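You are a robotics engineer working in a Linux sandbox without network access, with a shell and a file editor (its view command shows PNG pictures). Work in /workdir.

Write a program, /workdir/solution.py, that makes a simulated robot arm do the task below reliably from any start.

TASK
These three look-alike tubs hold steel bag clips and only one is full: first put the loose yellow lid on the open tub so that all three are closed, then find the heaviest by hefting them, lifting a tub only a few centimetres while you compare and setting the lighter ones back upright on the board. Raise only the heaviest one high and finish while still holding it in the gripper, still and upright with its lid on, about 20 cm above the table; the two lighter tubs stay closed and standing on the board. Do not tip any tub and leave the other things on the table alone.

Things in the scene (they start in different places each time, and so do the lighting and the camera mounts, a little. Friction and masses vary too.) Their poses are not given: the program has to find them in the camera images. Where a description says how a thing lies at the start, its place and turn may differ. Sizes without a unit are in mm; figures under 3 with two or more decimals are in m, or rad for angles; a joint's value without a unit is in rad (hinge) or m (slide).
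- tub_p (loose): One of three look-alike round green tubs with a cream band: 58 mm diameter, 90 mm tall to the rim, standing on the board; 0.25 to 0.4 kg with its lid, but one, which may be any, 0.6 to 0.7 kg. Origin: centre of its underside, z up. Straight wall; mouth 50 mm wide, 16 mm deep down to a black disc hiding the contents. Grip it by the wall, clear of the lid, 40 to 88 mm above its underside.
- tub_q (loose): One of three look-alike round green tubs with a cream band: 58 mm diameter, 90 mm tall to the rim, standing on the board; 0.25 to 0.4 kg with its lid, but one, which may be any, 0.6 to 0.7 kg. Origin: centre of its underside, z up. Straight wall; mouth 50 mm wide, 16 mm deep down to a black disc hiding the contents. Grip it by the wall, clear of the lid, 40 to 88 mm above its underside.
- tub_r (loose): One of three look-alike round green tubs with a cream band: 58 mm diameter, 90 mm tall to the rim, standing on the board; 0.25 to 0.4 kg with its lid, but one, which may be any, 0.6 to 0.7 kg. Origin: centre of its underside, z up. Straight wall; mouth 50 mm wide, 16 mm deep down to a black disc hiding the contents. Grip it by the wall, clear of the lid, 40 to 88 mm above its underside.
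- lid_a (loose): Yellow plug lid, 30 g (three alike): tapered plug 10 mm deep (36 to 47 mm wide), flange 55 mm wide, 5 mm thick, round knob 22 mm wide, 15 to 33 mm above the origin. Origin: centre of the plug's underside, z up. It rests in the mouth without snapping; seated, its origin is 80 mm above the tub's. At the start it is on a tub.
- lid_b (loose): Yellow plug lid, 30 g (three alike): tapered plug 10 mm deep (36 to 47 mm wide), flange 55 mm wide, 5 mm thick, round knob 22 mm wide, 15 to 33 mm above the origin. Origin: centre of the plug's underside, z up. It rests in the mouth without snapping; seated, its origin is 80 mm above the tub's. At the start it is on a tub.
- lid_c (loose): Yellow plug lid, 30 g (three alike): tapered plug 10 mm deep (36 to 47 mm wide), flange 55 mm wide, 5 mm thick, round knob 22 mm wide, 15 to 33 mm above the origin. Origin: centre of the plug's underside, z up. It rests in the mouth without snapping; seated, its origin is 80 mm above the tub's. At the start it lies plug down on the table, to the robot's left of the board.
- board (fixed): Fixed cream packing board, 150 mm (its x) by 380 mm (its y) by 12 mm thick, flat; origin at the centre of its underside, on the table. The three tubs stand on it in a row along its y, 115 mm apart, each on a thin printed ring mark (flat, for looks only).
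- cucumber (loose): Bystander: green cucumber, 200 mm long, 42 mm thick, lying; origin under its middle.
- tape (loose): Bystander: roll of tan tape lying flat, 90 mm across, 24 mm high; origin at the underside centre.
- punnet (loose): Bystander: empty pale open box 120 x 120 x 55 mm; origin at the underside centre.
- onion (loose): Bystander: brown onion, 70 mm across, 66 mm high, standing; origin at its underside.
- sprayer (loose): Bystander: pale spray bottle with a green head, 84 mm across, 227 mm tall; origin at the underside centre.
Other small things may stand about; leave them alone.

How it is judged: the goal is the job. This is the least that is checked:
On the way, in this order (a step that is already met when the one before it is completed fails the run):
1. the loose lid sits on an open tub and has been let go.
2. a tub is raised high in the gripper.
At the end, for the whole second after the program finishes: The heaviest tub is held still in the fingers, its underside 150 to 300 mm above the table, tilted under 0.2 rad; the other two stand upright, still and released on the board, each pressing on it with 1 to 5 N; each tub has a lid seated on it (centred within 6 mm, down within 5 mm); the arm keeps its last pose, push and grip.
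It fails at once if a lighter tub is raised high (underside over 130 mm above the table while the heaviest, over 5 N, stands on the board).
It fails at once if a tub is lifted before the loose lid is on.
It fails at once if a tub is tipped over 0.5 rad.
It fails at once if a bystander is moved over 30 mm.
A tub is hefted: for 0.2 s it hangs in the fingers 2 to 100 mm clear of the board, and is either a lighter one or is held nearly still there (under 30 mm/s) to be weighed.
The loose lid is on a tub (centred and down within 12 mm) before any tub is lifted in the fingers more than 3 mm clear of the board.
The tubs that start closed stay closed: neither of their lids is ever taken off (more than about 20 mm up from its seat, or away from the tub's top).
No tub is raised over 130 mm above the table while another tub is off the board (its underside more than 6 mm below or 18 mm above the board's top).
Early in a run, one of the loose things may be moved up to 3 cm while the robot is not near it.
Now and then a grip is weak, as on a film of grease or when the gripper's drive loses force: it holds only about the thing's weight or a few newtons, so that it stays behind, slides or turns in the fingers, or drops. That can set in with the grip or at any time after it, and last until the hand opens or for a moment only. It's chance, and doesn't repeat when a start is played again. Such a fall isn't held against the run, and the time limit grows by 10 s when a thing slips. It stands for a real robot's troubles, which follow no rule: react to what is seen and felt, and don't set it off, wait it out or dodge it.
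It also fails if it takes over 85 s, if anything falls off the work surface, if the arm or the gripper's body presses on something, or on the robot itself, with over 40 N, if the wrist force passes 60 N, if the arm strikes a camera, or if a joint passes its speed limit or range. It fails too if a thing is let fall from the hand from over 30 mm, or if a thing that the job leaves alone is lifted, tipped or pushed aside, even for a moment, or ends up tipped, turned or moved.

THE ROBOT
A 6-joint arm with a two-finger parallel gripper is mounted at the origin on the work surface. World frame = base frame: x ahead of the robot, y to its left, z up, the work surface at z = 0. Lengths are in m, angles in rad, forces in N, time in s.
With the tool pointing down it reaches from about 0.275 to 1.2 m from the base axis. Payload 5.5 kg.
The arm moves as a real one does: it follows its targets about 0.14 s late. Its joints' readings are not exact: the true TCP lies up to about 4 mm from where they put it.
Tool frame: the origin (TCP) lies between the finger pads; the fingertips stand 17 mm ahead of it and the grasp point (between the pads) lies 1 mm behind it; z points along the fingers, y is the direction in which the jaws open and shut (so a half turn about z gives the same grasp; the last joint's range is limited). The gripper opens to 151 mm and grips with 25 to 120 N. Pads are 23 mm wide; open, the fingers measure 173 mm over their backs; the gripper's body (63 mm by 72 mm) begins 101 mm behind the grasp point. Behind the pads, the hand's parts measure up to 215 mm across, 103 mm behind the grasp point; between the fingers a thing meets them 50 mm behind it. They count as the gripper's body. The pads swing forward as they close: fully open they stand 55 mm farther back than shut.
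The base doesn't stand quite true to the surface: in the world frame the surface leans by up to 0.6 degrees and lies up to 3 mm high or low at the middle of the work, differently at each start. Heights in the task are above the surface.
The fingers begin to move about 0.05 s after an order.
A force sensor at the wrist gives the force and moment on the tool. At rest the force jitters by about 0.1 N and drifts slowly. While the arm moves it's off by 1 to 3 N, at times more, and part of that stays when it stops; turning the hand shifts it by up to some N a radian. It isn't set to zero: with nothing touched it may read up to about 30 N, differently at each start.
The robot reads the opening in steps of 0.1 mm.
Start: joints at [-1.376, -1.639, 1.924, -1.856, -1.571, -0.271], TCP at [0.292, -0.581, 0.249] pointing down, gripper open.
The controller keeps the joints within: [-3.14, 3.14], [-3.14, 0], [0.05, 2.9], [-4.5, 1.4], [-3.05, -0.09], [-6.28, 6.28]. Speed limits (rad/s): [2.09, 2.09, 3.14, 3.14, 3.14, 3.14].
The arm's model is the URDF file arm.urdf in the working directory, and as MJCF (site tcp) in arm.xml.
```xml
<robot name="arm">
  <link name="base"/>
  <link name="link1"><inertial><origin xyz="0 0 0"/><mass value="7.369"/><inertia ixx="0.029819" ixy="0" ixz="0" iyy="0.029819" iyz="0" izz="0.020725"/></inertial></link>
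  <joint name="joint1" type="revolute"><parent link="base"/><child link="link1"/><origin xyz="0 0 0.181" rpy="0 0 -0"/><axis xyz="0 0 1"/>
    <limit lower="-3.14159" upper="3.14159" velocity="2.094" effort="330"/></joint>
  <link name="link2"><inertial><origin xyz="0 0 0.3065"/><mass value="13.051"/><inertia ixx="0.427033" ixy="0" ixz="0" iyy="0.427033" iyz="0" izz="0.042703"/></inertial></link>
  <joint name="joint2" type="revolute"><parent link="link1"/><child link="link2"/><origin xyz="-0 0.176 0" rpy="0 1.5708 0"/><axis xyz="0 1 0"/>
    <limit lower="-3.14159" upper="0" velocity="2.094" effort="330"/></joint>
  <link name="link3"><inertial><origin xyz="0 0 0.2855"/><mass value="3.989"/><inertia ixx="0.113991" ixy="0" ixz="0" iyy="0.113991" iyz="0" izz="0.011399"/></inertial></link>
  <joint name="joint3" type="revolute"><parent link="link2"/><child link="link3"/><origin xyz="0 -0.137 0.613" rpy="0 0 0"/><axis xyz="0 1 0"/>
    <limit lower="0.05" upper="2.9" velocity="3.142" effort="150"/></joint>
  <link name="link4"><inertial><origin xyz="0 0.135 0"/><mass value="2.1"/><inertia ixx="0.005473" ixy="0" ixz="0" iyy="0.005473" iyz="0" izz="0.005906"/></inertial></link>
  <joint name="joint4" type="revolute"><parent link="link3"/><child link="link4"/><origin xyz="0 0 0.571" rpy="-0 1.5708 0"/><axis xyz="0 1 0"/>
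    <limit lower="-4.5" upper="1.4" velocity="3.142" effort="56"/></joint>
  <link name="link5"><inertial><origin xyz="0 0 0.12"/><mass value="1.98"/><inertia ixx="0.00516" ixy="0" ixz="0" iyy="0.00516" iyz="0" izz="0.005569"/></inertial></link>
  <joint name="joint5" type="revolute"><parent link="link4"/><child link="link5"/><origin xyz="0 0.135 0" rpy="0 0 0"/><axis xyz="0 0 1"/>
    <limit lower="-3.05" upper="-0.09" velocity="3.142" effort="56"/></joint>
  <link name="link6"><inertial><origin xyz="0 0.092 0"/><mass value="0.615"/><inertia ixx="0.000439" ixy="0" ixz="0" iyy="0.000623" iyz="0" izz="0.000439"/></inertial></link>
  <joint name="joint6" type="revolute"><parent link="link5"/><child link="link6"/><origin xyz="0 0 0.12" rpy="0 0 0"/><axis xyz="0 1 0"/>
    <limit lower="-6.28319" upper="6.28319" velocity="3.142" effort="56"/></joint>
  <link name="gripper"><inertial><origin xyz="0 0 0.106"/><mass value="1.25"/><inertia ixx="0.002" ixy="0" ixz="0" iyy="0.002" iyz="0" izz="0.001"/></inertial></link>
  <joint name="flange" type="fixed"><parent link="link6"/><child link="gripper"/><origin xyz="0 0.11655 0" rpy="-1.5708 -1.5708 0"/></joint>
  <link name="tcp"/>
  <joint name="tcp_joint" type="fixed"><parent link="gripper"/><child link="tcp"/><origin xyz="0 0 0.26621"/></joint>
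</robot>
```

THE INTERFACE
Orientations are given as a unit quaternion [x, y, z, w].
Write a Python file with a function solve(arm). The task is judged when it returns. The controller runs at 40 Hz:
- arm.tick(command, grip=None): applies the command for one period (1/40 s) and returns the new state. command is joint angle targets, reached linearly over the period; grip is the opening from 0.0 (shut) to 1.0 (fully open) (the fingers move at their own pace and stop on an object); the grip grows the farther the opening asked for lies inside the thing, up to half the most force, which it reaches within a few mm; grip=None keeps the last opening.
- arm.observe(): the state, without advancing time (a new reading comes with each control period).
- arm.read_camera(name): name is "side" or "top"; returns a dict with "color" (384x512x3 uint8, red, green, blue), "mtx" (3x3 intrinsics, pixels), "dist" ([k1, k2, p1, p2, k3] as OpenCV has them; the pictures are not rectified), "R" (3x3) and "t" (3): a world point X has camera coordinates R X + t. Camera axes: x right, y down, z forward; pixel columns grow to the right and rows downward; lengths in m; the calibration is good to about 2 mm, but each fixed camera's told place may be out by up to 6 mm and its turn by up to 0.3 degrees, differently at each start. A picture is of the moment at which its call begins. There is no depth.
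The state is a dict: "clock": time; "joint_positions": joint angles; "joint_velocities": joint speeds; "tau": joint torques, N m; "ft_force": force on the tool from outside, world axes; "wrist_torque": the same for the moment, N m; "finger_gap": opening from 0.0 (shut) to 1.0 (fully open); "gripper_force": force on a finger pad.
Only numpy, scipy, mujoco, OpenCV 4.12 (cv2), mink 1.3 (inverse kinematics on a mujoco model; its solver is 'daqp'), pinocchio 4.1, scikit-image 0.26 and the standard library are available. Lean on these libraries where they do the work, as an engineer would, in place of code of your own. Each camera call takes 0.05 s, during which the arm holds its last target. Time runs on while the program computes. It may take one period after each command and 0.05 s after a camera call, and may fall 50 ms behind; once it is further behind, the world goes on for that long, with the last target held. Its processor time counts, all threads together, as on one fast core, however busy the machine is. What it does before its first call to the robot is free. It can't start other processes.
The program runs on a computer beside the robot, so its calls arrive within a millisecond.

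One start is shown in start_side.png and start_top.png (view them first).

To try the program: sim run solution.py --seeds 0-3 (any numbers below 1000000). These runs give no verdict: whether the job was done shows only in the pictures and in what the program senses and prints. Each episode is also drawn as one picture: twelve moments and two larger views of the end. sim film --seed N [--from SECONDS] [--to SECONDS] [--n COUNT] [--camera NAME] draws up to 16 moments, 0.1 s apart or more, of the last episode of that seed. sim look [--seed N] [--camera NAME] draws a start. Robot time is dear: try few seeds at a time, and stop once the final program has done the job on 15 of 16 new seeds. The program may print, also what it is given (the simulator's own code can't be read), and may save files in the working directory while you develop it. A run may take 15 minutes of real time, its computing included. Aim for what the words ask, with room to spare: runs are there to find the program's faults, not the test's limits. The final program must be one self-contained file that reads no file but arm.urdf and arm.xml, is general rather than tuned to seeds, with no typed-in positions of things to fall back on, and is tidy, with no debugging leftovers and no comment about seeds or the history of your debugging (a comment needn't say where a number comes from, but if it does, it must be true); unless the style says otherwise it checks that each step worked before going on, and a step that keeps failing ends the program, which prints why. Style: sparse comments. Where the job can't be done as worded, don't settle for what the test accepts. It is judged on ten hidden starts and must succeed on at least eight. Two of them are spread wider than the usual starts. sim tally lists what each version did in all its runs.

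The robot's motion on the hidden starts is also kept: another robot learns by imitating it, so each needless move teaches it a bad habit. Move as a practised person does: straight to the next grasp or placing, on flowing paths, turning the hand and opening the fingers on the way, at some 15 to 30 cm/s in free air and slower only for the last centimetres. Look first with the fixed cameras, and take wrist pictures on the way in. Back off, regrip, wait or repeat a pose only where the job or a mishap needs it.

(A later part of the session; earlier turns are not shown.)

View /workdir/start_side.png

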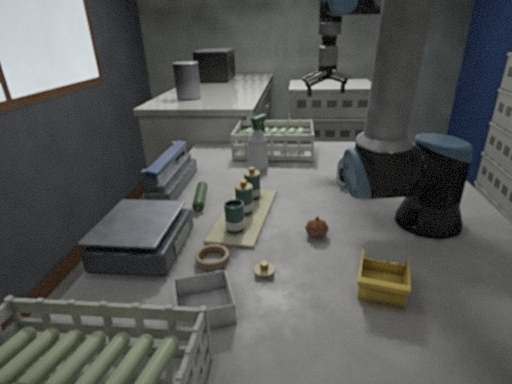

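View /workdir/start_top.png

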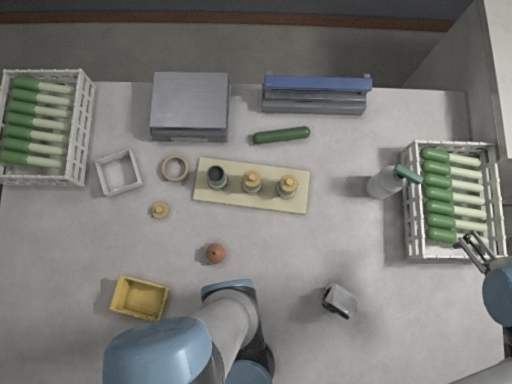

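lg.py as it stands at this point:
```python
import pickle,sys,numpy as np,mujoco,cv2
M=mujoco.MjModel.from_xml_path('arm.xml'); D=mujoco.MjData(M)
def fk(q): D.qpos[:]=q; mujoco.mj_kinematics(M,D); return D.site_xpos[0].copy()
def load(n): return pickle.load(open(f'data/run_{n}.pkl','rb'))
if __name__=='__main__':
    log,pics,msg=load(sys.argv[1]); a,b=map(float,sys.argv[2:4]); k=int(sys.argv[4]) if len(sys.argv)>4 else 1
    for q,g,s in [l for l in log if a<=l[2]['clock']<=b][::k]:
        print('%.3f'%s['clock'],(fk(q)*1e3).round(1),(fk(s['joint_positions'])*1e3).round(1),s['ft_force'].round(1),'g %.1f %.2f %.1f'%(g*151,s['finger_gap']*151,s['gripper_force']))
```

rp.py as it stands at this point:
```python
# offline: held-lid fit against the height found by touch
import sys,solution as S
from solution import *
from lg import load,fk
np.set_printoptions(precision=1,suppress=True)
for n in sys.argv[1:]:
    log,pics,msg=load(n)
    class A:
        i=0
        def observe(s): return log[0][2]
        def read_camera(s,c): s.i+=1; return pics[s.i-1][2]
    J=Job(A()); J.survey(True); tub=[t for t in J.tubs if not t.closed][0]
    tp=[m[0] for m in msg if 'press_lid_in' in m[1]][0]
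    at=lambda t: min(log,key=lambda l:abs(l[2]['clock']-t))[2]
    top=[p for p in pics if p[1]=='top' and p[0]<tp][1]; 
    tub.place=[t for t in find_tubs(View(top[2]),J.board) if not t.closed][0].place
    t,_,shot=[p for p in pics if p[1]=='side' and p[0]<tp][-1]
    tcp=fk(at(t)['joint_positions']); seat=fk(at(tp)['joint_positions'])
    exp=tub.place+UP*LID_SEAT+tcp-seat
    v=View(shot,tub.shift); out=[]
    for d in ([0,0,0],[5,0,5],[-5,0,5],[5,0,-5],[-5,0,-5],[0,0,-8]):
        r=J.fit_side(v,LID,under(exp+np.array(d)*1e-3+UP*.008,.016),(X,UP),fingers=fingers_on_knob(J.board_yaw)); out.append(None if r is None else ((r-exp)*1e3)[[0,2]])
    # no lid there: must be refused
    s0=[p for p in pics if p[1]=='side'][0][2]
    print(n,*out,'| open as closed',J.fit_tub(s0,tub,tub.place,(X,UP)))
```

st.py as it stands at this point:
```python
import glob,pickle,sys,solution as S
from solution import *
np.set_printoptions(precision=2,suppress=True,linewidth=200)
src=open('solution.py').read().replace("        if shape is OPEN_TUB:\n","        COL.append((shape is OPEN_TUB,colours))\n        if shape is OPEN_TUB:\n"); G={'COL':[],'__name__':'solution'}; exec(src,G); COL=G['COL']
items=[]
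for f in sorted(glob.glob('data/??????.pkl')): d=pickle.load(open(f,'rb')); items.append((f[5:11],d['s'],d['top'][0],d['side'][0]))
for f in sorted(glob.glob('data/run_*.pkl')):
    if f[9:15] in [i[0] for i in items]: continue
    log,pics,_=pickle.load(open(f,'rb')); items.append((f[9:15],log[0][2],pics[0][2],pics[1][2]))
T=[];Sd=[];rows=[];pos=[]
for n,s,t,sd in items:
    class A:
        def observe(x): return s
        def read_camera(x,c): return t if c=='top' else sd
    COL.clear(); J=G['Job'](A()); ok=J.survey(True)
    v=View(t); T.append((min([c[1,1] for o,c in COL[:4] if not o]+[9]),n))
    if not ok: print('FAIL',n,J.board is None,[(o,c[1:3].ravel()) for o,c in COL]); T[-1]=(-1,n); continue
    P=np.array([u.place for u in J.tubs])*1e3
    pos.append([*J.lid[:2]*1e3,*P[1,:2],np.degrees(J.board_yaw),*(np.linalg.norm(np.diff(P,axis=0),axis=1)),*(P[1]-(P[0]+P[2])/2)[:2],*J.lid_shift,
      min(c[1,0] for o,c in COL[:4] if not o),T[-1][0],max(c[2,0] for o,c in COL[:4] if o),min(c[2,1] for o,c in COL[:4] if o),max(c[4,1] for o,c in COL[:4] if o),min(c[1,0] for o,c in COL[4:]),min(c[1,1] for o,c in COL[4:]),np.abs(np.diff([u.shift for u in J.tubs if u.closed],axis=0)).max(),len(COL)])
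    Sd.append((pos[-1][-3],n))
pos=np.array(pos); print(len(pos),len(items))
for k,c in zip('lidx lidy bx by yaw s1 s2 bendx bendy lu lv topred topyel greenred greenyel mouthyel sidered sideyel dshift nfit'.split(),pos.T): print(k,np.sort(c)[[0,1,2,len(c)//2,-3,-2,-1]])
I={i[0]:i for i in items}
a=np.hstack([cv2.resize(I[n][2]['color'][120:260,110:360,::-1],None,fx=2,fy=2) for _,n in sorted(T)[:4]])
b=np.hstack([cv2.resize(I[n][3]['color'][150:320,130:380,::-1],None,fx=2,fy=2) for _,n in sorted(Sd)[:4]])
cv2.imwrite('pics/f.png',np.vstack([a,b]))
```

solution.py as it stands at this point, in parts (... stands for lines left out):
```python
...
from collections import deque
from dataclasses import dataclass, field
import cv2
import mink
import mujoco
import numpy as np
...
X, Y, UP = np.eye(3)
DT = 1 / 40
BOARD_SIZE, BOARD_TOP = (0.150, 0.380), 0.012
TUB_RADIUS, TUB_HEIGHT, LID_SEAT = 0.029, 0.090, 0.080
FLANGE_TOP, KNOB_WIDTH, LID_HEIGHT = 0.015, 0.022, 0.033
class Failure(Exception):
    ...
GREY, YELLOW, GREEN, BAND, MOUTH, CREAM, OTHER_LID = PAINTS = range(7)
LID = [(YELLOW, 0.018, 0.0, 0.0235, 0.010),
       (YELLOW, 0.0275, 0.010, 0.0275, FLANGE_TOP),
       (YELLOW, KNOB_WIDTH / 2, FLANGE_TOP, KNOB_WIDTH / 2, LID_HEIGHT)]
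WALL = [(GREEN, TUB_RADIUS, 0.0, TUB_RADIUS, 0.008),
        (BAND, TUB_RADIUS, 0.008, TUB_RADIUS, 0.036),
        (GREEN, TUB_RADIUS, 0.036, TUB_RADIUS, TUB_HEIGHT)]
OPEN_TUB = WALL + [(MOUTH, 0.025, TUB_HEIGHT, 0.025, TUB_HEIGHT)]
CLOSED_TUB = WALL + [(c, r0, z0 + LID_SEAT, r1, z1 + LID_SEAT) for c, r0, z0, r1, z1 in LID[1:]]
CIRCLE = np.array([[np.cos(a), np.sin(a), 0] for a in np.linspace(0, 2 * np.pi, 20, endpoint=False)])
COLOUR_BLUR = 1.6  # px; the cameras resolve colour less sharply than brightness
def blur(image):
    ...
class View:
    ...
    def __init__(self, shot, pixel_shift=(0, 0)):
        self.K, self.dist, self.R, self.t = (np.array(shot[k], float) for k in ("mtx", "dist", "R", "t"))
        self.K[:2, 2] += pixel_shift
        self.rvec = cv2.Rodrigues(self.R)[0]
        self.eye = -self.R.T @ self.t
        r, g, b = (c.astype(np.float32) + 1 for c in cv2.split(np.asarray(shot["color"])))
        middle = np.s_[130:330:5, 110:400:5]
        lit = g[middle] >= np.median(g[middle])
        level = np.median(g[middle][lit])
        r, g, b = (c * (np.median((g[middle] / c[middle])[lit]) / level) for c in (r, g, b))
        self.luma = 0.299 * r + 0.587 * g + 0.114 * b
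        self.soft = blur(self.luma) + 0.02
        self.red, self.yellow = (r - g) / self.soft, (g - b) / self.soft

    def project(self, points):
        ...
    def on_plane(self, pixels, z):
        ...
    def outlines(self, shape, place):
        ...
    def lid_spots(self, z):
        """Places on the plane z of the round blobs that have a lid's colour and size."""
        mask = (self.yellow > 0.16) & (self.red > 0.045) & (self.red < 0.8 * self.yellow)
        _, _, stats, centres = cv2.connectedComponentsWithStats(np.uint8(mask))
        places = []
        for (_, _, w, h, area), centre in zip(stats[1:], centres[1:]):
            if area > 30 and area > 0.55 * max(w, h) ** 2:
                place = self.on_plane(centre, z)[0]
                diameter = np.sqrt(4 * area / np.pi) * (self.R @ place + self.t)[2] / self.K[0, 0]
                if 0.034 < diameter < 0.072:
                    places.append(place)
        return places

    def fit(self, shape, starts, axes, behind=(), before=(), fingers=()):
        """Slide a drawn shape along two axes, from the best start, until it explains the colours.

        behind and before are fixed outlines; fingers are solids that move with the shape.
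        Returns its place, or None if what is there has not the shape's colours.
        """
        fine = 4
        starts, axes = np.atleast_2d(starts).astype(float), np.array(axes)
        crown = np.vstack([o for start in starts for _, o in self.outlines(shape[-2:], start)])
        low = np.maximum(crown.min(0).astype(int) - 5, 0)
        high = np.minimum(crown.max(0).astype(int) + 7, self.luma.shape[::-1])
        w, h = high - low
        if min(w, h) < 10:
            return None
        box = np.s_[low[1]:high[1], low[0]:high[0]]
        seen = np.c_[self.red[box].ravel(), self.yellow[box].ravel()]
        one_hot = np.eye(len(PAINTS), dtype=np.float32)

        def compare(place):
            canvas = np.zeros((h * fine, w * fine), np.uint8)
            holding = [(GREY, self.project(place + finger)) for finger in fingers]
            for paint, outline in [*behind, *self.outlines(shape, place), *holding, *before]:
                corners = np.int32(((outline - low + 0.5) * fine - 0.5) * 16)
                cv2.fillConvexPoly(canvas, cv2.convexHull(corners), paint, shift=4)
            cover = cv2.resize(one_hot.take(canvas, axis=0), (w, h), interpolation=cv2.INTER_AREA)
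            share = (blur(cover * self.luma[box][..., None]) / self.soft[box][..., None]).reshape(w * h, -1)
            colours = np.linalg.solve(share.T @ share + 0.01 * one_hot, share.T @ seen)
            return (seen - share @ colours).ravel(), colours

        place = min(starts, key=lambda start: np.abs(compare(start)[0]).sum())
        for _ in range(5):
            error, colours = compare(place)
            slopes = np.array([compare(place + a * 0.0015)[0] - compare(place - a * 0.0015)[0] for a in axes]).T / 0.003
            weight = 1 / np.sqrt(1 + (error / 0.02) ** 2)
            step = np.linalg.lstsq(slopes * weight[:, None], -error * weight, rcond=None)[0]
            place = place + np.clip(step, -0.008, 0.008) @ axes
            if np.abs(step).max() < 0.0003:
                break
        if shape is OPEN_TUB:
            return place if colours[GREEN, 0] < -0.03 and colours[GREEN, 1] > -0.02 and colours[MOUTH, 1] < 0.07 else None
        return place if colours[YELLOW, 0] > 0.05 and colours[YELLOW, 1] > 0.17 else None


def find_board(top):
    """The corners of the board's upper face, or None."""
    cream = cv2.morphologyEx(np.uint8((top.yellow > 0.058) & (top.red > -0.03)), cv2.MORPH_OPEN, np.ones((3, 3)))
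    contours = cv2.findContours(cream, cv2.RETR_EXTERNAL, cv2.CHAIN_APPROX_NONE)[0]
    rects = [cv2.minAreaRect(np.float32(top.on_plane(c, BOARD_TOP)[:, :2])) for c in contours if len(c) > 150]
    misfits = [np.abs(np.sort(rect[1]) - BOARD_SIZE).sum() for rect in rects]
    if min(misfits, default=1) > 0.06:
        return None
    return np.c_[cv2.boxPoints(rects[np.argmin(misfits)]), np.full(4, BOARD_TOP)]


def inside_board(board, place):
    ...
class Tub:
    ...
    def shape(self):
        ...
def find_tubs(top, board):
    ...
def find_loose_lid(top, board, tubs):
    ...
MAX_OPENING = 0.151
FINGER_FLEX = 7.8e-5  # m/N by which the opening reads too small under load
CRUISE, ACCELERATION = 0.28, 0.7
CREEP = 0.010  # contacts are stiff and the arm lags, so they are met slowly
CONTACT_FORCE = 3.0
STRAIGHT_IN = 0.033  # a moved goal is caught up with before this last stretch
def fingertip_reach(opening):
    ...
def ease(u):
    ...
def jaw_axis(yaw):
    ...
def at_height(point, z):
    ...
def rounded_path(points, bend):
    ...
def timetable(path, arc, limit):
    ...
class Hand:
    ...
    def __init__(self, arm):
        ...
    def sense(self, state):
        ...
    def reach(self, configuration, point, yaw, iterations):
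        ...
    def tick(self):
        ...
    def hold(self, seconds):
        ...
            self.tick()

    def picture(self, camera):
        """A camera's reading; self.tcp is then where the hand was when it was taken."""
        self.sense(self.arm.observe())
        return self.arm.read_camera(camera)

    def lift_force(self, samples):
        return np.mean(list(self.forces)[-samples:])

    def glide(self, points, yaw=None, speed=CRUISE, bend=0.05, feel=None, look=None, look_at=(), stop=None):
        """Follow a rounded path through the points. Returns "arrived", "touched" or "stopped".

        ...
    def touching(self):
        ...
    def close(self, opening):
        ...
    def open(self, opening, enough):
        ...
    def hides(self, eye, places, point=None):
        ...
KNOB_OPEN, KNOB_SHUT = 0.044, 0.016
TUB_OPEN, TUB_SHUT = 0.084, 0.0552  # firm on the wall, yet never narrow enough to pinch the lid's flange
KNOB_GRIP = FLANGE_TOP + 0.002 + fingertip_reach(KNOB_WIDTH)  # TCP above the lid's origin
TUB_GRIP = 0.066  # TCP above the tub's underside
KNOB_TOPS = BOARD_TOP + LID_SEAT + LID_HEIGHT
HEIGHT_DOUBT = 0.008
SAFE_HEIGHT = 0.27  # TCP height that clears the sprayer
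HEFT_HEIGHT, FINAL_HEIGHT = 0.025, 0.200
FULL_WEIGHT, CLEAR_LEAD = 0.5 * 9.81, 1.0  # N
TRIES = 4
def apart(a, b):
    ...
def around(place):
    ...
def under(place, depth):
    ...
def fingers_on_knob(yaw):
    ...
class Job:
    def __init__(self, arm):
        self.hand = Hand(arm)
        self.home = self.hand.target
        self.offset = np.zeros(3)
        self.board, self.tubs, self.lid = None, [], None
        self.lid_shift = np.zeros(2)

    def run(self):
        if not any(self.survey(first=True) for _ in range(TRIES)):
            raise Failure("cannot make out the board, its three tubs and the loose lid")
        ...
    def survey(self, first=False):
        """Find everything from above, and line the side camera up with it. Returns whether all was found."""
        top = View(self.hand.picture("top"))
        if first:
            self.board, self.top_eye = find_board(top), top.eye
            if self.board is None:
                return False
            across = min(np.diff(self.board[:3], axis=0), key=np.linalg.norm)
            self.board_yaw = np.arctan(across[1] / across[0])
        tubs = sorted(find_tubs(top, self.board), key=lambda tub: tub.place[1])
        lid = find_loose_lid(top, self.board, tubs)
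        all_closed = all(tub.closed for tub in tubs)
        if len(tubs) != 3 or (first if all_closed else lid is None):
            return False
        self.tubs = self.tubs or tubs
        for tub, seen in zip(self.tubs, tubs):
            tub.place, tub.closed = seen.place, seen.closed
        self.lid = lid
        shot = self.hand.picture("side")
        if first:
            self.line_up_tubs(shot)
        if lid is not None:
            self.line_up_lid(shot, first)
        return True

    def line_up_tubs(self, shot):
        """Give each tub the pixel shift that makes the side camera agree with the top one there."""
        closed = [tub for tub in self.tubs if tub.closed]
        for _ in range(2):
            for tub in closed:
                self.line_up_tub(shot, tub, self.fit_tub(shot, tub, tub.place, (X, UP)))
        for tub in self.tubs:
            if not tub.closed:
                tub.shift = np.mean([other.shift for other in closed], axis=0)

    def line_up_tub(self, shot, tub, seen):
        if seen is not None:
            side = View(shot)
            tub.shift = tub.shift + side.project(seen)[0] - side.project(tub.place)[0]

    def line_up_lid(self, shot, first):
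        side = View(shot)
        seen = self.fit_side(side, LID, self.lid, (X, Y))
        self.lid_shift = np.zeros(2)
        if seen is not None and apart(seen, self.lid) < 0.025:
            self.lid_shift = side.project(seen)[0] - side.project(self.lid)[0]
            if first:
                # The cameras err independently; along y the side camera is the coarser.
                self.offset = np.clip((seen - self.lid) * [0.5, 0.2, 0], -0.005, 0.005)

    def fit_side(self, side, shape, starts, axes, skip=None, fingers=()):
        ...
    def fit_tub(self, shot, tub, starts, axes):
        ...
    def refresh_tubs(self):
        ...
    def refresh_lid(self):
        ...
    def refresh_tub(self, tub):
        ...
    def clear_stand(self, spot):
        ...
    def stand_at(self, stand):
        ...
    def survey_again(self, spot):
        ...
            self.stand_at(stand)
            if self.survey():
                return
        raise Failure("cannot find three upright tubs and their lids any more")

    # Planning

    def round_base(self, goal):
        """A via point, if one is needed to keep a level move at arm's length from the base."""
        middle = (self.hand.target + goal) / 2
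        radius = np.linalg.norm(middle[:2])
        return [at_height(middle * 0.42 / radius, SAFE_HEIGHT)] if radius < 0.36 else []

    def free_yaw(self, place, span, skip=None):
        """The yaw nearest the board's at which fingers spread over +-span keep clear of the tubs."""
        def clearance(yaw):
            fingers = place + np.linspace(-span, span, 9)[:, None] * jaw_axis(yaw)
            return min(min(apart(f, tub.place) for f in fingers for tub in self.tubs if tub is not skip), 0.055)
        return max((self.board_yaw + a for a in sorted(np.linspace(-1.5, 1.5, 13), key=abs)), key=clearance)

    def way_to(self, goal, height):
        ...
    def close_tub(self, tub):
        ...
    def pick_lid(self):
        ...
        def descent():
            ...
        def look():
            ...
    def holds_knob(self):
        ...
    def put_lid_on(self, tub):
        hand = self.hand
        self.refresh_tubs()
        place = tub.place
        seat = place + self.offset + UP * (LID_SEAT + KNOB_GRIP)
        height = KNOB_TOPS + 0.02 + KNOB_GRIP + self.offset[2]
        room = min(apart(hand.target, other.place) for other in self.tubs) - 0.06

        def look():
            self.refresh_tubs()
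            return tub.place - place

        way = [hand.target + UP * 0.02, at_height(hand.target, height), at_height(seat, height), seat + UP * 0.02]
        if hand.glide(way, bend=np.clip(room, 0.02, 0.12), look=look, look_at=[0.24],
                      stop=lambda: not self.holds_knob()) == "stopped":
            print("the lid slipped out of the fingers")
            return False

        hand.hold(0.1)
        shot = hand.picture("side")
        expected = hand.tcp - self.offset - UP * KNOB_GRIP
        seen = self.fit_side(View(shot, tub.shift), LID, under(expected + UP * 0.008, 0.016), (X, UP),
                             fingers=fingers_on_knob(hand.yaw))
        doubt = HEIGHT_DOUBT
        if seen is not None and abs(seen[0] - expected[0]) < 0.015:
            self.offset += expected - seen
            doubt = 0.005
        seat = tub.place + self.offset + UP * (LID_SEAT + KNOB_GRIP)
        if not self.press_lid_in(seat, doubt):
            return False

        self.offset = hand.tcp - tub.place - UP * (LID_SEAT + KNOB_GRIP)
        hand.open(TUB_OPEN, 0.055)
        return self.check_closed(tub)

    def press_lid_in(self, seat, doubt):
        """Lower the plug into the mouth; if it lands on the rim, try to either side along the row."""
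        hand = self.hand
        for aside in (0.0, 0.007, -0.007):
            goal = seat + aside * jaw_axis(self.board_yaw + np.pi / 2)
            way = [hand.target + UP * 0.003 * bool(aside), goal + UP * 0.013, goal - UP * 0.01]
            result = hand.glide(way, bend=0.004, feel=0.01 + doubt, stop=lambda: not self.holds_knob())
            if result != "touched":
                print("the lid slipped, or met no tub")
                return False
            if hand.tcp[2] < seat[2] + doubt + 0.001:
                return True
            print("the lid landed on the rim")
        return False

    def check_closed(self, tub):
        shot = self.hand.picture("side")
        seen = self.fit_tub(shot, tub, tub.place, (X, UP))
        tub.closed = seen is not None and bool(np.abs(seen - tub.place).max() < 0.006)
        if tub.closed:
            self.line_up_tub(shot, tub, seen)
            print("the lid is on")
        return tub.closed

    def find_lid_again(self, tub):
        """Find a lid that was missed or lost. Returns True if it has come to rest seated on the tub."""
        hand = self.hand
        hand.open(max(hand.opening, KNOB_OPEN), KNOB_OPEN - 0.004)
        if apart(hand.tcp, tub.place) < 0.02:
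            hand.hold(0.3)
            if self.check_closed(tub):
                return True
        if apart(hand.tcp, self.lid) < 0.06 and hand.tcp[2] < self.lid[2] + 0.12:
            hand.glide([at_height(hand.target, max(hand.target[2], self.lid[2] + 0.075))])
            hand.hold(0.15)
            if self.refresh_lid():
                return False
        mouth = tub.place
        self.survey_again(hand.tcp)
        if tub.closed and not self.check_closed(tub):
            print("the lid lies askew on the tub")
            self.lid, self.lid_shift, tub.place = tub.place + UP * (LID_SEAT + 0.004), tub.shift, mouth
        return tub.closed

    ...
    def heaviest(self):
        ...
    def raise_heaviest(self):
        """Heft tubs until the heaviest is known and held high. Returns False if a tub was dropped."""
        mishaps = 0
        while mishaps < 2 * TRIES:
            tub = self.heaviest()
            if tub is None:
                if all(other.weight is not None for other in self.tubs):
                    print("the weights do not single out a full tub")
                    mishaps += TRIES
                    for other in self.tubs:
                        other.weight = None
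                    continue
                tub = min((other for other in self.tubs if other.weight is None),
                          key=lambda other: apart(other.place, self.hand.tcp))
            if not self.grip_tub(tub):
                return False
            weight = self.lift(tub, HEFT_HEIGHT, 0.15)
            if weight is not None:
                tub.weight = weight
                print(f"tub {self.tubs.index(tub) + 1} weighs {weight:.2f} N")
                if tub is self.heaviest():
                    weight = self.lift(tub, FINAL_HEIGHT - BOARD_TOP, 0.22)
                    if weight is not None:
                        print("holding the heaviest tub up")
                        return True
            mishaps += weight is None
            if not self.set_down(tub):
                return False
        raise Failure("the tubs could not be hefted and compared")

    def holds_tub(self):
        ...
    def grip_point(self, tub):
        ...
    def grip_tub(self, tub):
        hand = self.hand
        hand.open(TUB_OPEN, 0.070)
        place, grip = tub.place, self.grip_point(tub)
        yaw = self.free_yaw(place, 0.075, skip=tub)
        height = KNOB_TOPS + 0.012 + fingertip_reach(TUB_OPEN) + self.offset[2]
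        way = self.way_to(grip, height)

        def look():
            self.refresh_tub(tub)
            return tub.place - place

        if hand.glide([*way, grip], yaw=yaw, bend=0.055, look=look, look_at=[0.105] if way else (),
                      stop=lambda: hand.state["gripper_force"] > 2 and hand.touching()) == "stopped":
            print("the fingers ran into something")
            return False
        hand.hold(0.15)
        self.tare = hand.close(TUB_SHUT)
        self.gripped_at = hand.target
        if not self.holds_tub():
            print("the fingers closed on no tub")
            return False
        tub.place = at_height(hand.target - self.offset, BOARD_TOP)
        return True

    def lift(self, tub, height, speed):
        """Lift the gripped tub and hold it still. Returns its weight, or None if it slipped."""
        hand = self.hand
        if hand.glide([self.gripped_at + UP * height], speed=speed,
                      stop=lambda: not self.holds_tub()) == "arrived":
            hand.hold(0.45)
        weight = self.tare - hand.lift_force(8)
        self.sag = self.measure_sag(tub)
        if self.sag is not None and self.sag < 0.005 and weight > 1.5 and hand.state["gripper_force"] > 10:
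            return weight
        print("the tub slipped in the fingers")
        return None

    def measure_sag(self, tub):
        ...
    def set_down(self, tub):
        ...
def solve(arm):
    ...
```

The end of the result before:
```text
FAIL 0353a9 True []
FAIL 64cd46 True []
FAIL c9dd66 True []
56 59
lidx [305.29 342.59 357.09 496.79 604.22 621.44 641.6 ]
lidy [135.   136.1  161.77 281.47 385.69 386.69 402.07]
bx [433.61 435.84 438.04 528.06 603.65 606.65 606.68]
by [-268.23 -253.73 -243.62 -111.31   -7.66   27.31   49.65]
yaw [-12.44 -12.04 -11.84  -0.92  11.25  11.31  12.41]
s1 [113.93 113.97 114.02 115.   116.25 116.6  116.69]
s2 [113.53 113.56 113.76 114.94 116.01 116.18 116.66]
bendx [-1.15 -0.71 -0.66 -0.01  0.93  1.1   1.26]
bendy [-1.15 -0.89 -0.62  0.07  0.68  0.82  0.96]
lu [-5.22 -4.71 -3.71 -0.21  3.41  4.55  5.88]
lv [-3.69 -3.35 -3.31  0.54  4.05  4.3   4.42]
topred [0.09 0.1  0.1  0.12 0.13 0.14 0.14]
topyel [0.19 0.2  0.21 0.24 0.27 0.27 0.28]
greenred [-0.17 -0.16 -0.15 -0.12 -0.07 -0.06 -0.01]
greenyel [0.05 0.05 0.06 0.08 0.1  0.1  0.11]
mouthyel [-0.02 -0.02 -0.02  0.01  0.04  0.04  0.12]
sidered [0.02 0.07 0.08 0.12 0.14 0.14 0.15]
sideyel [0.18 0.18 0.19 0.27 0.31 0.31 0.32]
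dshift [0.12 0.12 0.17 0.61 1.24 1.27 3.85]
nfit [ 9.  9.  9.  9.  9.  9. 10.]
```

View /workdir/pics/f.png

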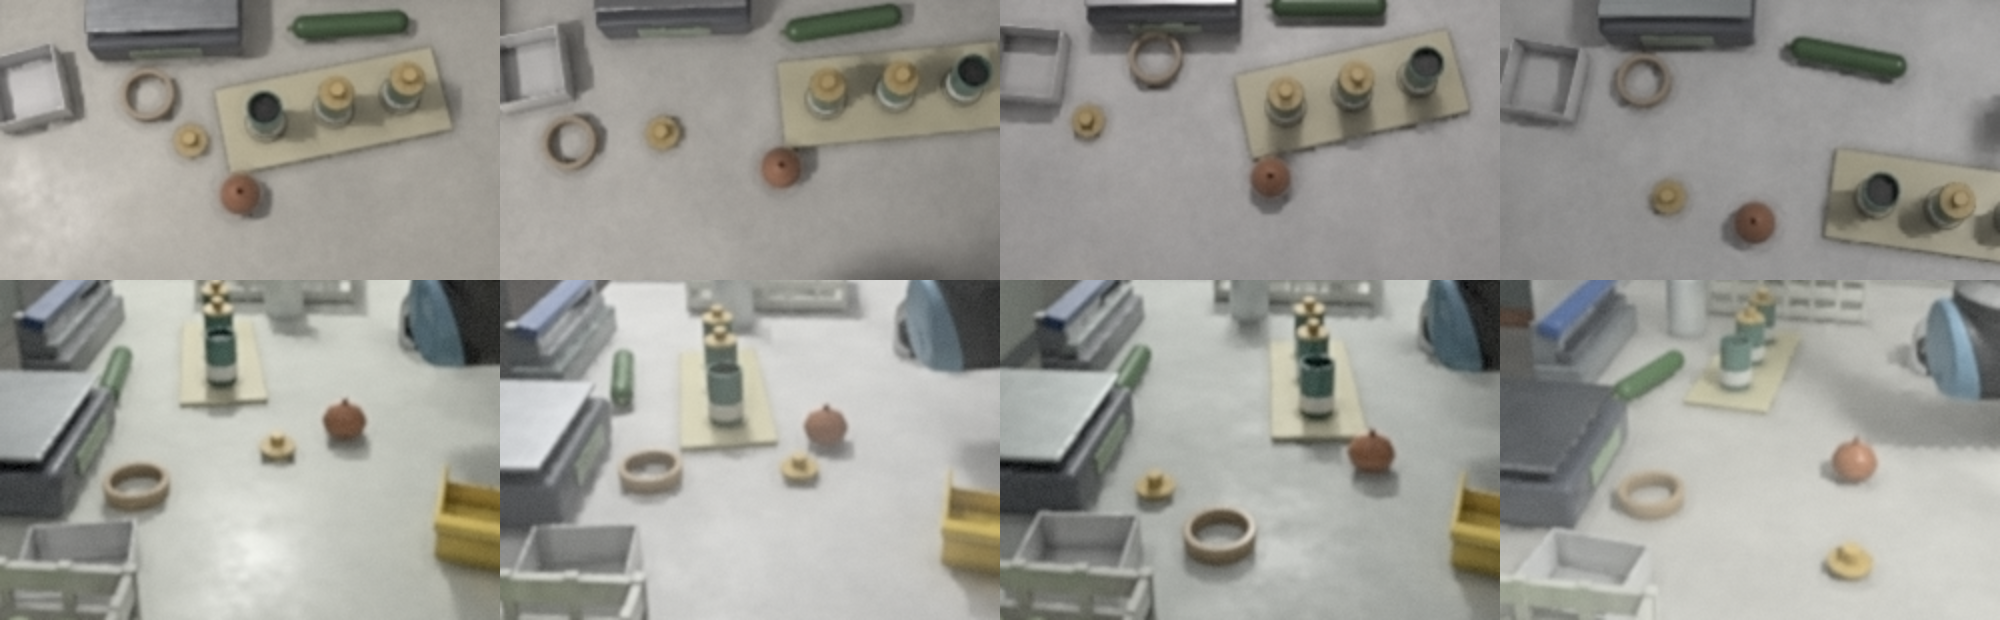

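```bash
cd /workdir; python - <<'E'
s=open('solution.py').read()
def rep(a,b):
    global s
    assert s.count(a)==1,(a,s.count(a)); s=s.replace(a,b)
def between(a,b,new):
    global s
    i=s.index(a); j=s.index(b,i); s=s[:i]+new+s[j:]
rep("self.luma = 0.299 * r + 0.587 * g + 0.114 * b","self.luma = np.minimum(0.299 * r + 0.587 * g + 0.114 * b, 1.0)  # glare adds no colour")
between("    cream = cv2.morph","    rects =",'''    cream = np.uint8((top.yellow > 0.058) & (np.abs(top.red - 0.015) < 0.045))
    cream = cv2.morphologyEx(cream, cv2.MORPH_OPEN, np.ones((3, 3)))
    cv2.drawContours(cream, cv2.findContours(cream, cv2.RETR_EXTERNAL, cv2.CHAIN_APPROX_NONE)[0], -1, 1, cv2.FILLED)
    cream = cv2.morphologyEx(cream, cv2.MORPH_OPEN, np.ones((9, 9)))
    contours = cv2.findContours(cream, cv2.RETR_EXTERNAL, cv2.CHAIN_APPROX_NONE)[0]
''')
rep("along two axes","along the axes")
rep("colours[YELLOW, 0] > 0.05 and colours[YELLOW, 1] > 0.17","colours[YELLOW, 0] > 0.04 and colours[YELLOW, 1] > 0.13")
rep("self.yellow > 0.16","self.yellow > 0.155")
between("        if first:\n            self.line_up_tubs","    def line_up_tub(self",'''        if lid is not None:
            self.line_up_lid(shot, first)
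        if first:
            self.line_up_tubs(shot)
        return True

    def line_up_tubs(self, shot):
        """Give each tub the pixel shift that makes the side camera agree with the top one there."""
        closed = [tub for tub in self.tubs if tub.closed]
        shift = 0.7 * self.lid_shift
        for _ in range(3):
            for tub in self.tubs:
                tub.shift = shift
            for tub in closed:
                self.line_up_tub(shot, tub, self.fit_tub(shot, tub, tub.place, (X, UP)))
            shift = np.mean([tub.shift for tub in closed], axis=0)

''')
between("    def round_base","    def free_yaw",'''    def round_base(self, goal):
        """A via point, if one is needed to keep a level move at arm's length from the base."""
        nearest = min(np.linspace(self.hand.target, goal, 20)[3:-3], key=lambda point: np.linalg.norm(point[:2]))
        radius = np.linalg.norm(nearest[:2])
        return [at_height(nearest * 0.37 / radius, SAFE_HEIGHT)] if radius < 0.33 else []

''')
between("        hand.hold(0.1)\n        shot","        self.offset = hand.tcp - tub.place",'''        hand.hold(0.1)
        self.offset[0] -= self.held_lid_error(tub, X)[0]
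        if not self.press_lid_in(tub):
            return False

''')
between("    def press_lid_in","    def check_closed",'''    def held_lid_error(self, tub, *axes):
        """How far along the axes the side camera sees the held lid from where the arm's joints put it."""
        side = View(self.hand.picture("side"), tub.shift)
        expected = self.hand.tcp - self.offset - UP * KNOB_GRIP
        seen = self.fit_side(side, LID, [expected + X * x for x in (0, -0.006, 0.006)], axes,
                             fingers=fingers_on_knob(self.hand.yaw))
        return seen - expected if seen is not None and apart(seen, expected) < 0.015 else np.zeros(3)

    def press_lid_in(self, tub):
        """Lower the plug into the mouth; if it lands on the rim, try to either side along the row."""
        hand = self.hand
        seat = tub.place + self.offset + UP * (LID_SEAT + KNOB_GRIP)
        for aside in (0.0, 0.007, -0.007):
            goal = seat + aside * jaw_axis(self.board_yaw + np.pi / 2)
            clear = max(hand.target[2] + 0.003, seat[2] + 0.013) if aside else seat[2] + 0.013
            way = [at_height(hand.target, clear)] if aside else []
            result = hand.glide([*way, at_height(goal, clear), goal - UP * HEIGHT_DOUBT], bend=0.004,
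                                feel=HEIGHT_DOUBT + 0.005, stop=lambda: not self.holds_knob())
            if result != "touched":
                print("the lid slipped, or met no tub")
                return False
            if hand.tcp[2] < seat[2] + 0.005:
                return True
            seen = self.fit_side(View(hand.picture("side"), tub.shift), CLOSED_TUB, tub.place + UP * 0.005, (X, UP),
                                 skip=tub, fingers=[f + UP * LID_SEAT for f in fingers_on_knob(hand.yaw)])
            if seen is not None and seen[2] < BOARD_TOP + 0.003:
                return True
            print("the lid landed on the rim")
        return False

''')
rep("        seat = place + self.offset + UP * (LID_SEAT + KNOB_GRIP)\n","        hover = place + self.offset + UP * (LID_SEAT + KNOB_GRIP + 0.02)\n")
rep("at_height(seat, height), seat + UP * 0.02]","at_height(hover, height), hover]")
rep("self.offset[0] -= self.held_lid_error(tub, X)[0]","self.offset[0] -= self.held_lid_error(tub)")
rep('''tub, *axes):
        """How far along the axes the side''','''tub):
        """How far along x the side''')
rep("(0, -0.006, 0.006)], axes,","(0, -0.006, 0.006)], (X,),")
rep("return seen - expected if seen is not None and apart(seen, expected) < 0.015 else np.zeros(3)","return seen[0] - expected[0] if seen is not None and apart(seen, expected) < 0.015 else 0.0")
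between("        if apart(hand.tcp, self.lid) < 0.06 and","        mouth = tub.place",'''        if apart(hand.tcp, self.lid) < 0.06:
            hand.glide([at_height(hand.target, max(hand.target[2], self.lid[2] + 0.075))])
            hand.hold(0.4)
            if self.refresh_lid():
                return False
''')
between("            weight = self.lift(tub, HEFT","        raise Failure(\"the tubs could not",'''            held = self.heft(tub)
            if held and tub is self.heaviest():
                held = self.raise_high(tub)
                if held:
                    print("holding the heaviest tub up")
                    return True
            if not held:
                print("the tub slipped in the fingers")
                mishaps += 1
            if not self.set_down(tub):
                return False
''')
between("    def lift(self","def solve",'''    def grip_is_firm(self):
        return self.holds_tub() and self.hand.state["gripper_force"] > 10

    def carried_weight(self):
        return self.tare - self.hand.lift_force(8)

    def heft(self, tub):
        """Lift the gripped tub a little and weigh it. Returns False if it did not come up cleanly."""
        hand = self.hand
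        hand.glide([self.gripped_at + UP * HEFT_HEIGHT], speed=0.15, stop=lambda: not self.grip_is_firm())
        hand.hold(0.45)
        weight, firm = self.carried_weight(), self.grip_is_firm()
        self.measure_sag(tub)
        if not firm or weight < 1.5 or hand.tcp[2] - self.gripped_at[2] - self.sag < HEFT_HEIGHT - 0.008:
            return False
        tub.weight = weight
        print(f"tub {self.tubs.index(tub) + 1} weighs {weight:.2f} N")
        return True

    def raise_high(self, tub):
        """Raise the hefted tub. Returns whether it then hangs still, with its whole weight, in a firm grip."""
        hand = self.hand
        top = self.gripped_at + UP * (FINAL_HEIGHT - BOARD_TOP)
        if hand.glide([top], speed=0.22, stop=lambda: not self.grip_is_firm()) == "stopped":
            return False
        sags = []
        for _ in range(2):
            hand.hold(0.3)
            sags.append(self.measure_sag(tub))
            if self.sag > 0.015 or not self.grip_is_firm():
                return False
        return sags[1] - sags[0] < 0.003 and abs(self.carried_weight() - tub.weight) < 1.5

    def measure_sag(self, tub):
        """How far the tub has slid down in the fingers; unchanged if the camera cannot make it out."""
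        shot = self.hand.picture("side")
        expected = tub.place + UP * (self.hand.tcp[2] - self.gripped_at[2])
        seen = self.fit_tub(shot, tub, under(expected, min(expected[2] - BOARD_TOP, 0.04)), (X, UP))
        if seen is not None:
            self.sag = max(expected[2] - seen[2], 0.0)
        return self.sag

    def set_down(self, tub):
        """Lower the tub until the board takes its weight, and let go. Returns False if it is out of the hand."""
        hand = self.hand
        if self.holds_tub() and hand.target[2] > self.gripped_at[2] + 0.05:
            hand.glide([self.gripped_at + UP * 0.045], stop=lambda: not self.holds_tub())
            hand.hold(0.15)
            self.measure_sag(tub)
        for _ in range(TRIES):
            in_hand = self.holds_tub()
            if not in_hand or self.stands_on_board():
                hand.open(TUB_OPEN, 0.070)
                return in_hand
            hand.glide([self.gripped_at - UP * 0.003], speed=0.22, feel=self.sag + 0.005,
                       stop=lambda: not self.holds_tub() or self.clearance() < -0.006)
        raise Failure("the board does not take the tub's weight")

    def clearance(self):
        """How high the gripped tub is thought to hang over the board."""
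        return self.hand.tcp[2] - self.gripped_at[2] - self.sag

    def stands_on_board(self):
        """The board bears the tub's weight, or the tub has slid down to it in a grip too weak to tell."""
        unloaded = self.hand.forces[-1] > self.tare - 1.0
        return unloaded or (self.sag > 0.008 and self.clearance() < 0.002)


''')
rep("hand.tcp[2] - self.gripped_at[2] - self.sag < HEFT_HEIGHT","self.clearance() < HEFT_HEIGHT")
rep("        self.gripped_at = hand.target\n","        self.gripped_at, self.sag = hand.target, 0.0\n")
rep("        self.lid_shift = np.zeros(2)\n\n    def run","        self.lid_shift = np.zeros(2)\n        self.top_eye = self.board_yaw = None\n        self.gripped_at = self.tare = self.sag = None\n\n    def run")
rep("self.hand.lift_force(8)","np.mean(list(self.hand.forces)[-8:])")
between("    def lift_force","    def glide","")
open('solution.py','w').write(s)
w=open('wrap.txt').read()
w=w.replace("_mm(s.hand.tcp-a[0])","_mm(s.hand.tcp-a[0].place-s.offset-UP*(LID_SEAT+KNOB_GRIP))")
open('wrap.txt','w').write(w)
E
python st.py
cat > rp.py <<'E'
import glob,pickle
from solution import *
from lg import load,fk
np.set_printoptions(precision=1,suppress=True,linewidth=200)
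class A:
    def __init__(x,s,t,sd): x.s,x.t,x.sd=s,t,sd
    def observe(x): return x.s
    def read_camera(x,c): return x.t if c=='top' else x.sd
# displaced priors
bad=0;N=0;worst=0;wt=[]
for f in sorted(glob.glob('data/??????.pkl')):
    d=pickle.load(open(f,'rb')); J=Job(A(d['s'],d['top'][0],d['side'][0])); J.survey(True); L=J.lid.copy()
    for a in np.arange(8)*.785+.2:
        J.lid=L+.03*jaw_axis(a); ok=J.refresh_lid(); e=apart(J.lid,L); N+=1; worst=max(worst,e)
        if not ok or e>.002: print('lid',f,ok,round(e*1e3,1))
    for t in J.tubs:
        if t.closed:
            P=t.place.copy(); J.refresh_tub(t); wt.append(apart(t.place,P)); t.place=P
            for a in (.3,2.0,4.0):
                t.place=P+.028*jaw_axis(a); J.refresh_tub(t); e=apart(t.place,P); t.place=P
                if e>.005: print('tub',f,a,round(e*1e3,1))
        else:
            if J.check_closed(t): print('open seen closed',f)
print(N,worst,max(wt))
for f in sorted(glob.glob('data/run_*.pkl')):
    n=f[9:15]; log,pics,msg=load(n); arm=A(log[0][2],pics[0][2],pics[1][2]); J=Job(arm); J.survey(True); tub=[t for t in J.tubs if not t.closed][0]
    at=lambda t: min(log,key=lambda l:abs(l[2]['clock']-t))[2]
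    side=lambda t:[p for p in pics if p[1]=='side' and p[0]<=t+1e-3][-1]
    tp=[m[0] for m in msg if 'press_lid_in' in m[1]][0]; t,_,arm.sd=side(tp-.3); arm.s=at(t); J.hand.yaw=J.board_yaw
    off=fk(at(tp)['joint_positions'])-tub.place-UP*(LID_SEAT+KNOB_GRIP); out=[]
    for d in ([0,0,0],[6,0,4],[-6,0,4],[6,0,-4],[-6,0,-4]):
        J.offset=off+np.array(d)*1e-3; out.append(d[0]-J.held_lid_error(tub)*1e3)
    t=[m[0] for m in msg if m[1][0]=='the lid is on'][0]; c=J.fit_tub(side(t)[2],tub,tub.place,(X,UP)); tub.closed=True; sg=[]
    for t,m in msg:
        if 'weighs' in str(m[0]) or 'holding' in str(m[0]) or 'tub slipped' in str(m[0]):
            t,_,arm.sd=side(t); arm.s=at(t); p=fk(arm.s['joint_positions']); u=min(J.tubs,key=lambda u:apart(u.place,p)); J.gripped_at=u.place+off+UP*TUB_GRIP; J.sag=-.099; sg.append(J.measure_sag(u)*1e3)
    print(n,np.array(out),None if c is None else (c-tub.place)[[0,2]]*1e3,np.array(sg))
E
python rp.py
```

```text
59 59
lidx [305.29 342.61 356.98 499.89 604.22 621.45 641.61]
lidy [135.08 136.14 161.22 280.99 385.68 386.67 402.14]
bx [433.83 435.84 438.03 533.08 606.71 610.51 623.28]
by [-268.23 -253.71 -243.78 -116.83   -7.76   27.3    49.62]
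yaw [-12.44 -12.16 -11.84   0.24  11.31  12.3   12.3 ]
s1 [113.8  113.97 114.13 115.05 116.28 116.59 116.69]
s2 [113.7  113.7  113.73 115.04 115.88 116.09 116.67]
bendx [-1.28 -0.78 -0.64  0.    0.92  1.11  1.23]
bendy [-1.1  -0.71 -0.61  0.05  0.68  0.79  0.88]
lu [-5.21 -4.74 -3.71 -0.25  3.41  4.58  5.9 ]
lv [-3.67 -3.34 -3.32  0.24  4.09  4.33  4.42]
topred [0.09 0.1  0.1  0.12 0.13 0.14 0.14]
topyel [0.19 0.2  0.21 0.24 0.27 0.27 0.28]
greenred [-0.17 -0.16 -0.16 -0.12 -0.07 -0.06 -0.01]
greenyel [0.05 0.05 0.06 0.08 0.1  0.11 0.11]
mouthyel [-0.02 -0.02 -0.02  0.01  0.04  0.04  0.12]
sidered [0.08 0.09 0.09 0.12 0.14 0.14 0.14]
sideyel [0.18 0.18 0.2  0.27 0.31 0.31 0.31]
dshift [0.01 0.12 0.13 0.45 0.94 1.08 1.14]
nfit [11. 11. 11. 11. 11. 11. 12.]
lid data/0cd4ef.pkl True 2.7
lid data/0cd4ef.pkl True 2.5
lid data/0cd4ef.pkl True 2.6
lid data/0cd4ef.pkl True 2.1
lid data/0cd4ef.pkl True 2.6
lid data/14ebd2.pkl True 2.7
lid data/14ebd2.pkl True 2.6
lid data/14ebd2.pkl True 2.8
lid data/14ebd2.pkl True 2.5
lid data/5899ee.pkl True 2.3
lid data/5899ee.pkl True 2.3
lid data/5c3788.pkl True 3.1
lid data/5c3788.pkl True 3.1
lid data/5c3788.pkl True 3.1
lid data/5c3788.pkl True 2.6
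lid data/5c3788.pkl True 2.5
lid data/5c3788.pkl True 2.5
lid data/5c3788.pkl True 2.2
lid data/5c3788.pkl True 2.9
lid data/905b5e.pkl True 3.1
lid data/905b5e.pkl True 3.2
lid data/905b5e.pkl True 3.2
lid data/905b5e.pkl True 2.6
lid data/905b5e.pkl True 2.4
lid data/905b5e.pkl True 2.5
lid data/905b5e.pkl True 2.2
lid data/905b5e.pkl True 3.0
lid data/ae3376.pkl True 4.0
lid data/ae3376.pkl True 3.9
lid data/ae3376.pkl True 4.4
lid data/ae3376.pkl True 4.5
lid data/ae3376.pkl True 3.6
lid data/ae3376.pkl True 3.9
lid data/ae3376.pkl True 4.5
lid data/ae3376.pkl True 4.5
tub data/cb2fcd.pkl 2.0 6.2
lid data/d7dea0.pkl True 3.1
lid data/d7dea0.pkl True 3.1
lid data/d7dea0.pkl True 3.4
lid data/d7dea0.pkl True 3.7
lid data/d7dea0.pkl True 3.2
lid data/d7dea0.pkl True 3.1
lid data/d7dea0.pkl True 3.5
lid data/d7dea0.pkl True 3.0
lid data/f82432.pkl True 2.5
384 0.0044956216286030064 0.0
09d356 [-0.5 -1.4 -1.2 -0.2 -0.2] [-0.6 -0.2] [0.8 1.3 1.2 1.2]
38796b [ 0.1  0.1  0.1 -0.1 -0.1] [ 1.1 -1.7] [2.9 0.9 0.9 0.2]
3d7bf5 [ 0.2 -0.3 -0.5  0.9  0.6] [-0.9  0.4] [0.1 2.6 0.  0. ]
4037e1 [ 0.1 -2.  -1.8  0.4  0.6] [-1.3  1.2] [0.1 1.2 1.1 0.9]
4c2b89 [-1.1 -0.6 -0.3 -1.4 -1.4] [0.2 0.2] [1.3 0.3 1.5 2.7]
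5747b3 [-0.2 -0.3 -0.6  0.1  0. ] [-1.   1.7] [0.  0.5 1.5]
5899ee [0.6 0.6 0.6 0.5 0.3] [1.2 1.3] [0.2 0.8 0.9 1.5]
638c73 [-0.1 -0.3 -0.3  0.   0. ] [ 0.9 -3. ] [4.  0.5 0.3 0.8]
65cef6 [-0.2 -0.5 -0.5 -0.  -0.1] [1.7 0.2] [0.  0.  0.7 1.3]
89d622 [-0.5 -1.1 -0.9 -0.   0. ] [-0.9  1. ] [0.4 0.  0.8 2.2]
8a6807 [-1.2 -1.4 -1.6 -0.1 -0.1] [-0.9 -0.1] [1.  1.3 0.9 0.2]
8ee8db [ 0.3 -0.5 -0.7  1.7  1.1] [-2.   0.5] [0.  0.4 1.6]
acd191 [ 0.1 -0.1 -0.1  0.2  0.2] [ 1.6 -2. ] [4.1 1.  0.8 1.7]
b537cd [-0.  -0.2 -0.3  0.2  0.2] [ 3.6 -0.3] [1.3 1.7 1.8]
b73089 [0.6 0.7 0.6 0.2 0.2] [ 0.3 -0.8] [ 3.4  2.3 25.9  2.9  1.9  2.8  1.9  2.9  1.8  2.9  1.8  2.8  1.8  3.   1.7  2.8  1.6]
b93ef6 [ 0.  -0.2 -0.2 -0.  -0. ] [ 1.  -1.2] [2.4 0.6 2.3 2.3]
d32ed1 [0.7 0.1 0.1 1.8 1.7] [ 0.1 -0.1] [1.9 1.8 1.  1.9]
d9b12f [ 0.1 -0.2 -0.2  0.7  0.6] [-1.8 -0.6] [1.7 1.5 0.4]
fa84d0 [ 0.1  0.2  0.2 -0.1 -0.1] [0.  0.2] [2.1 2.3 2.9]
```

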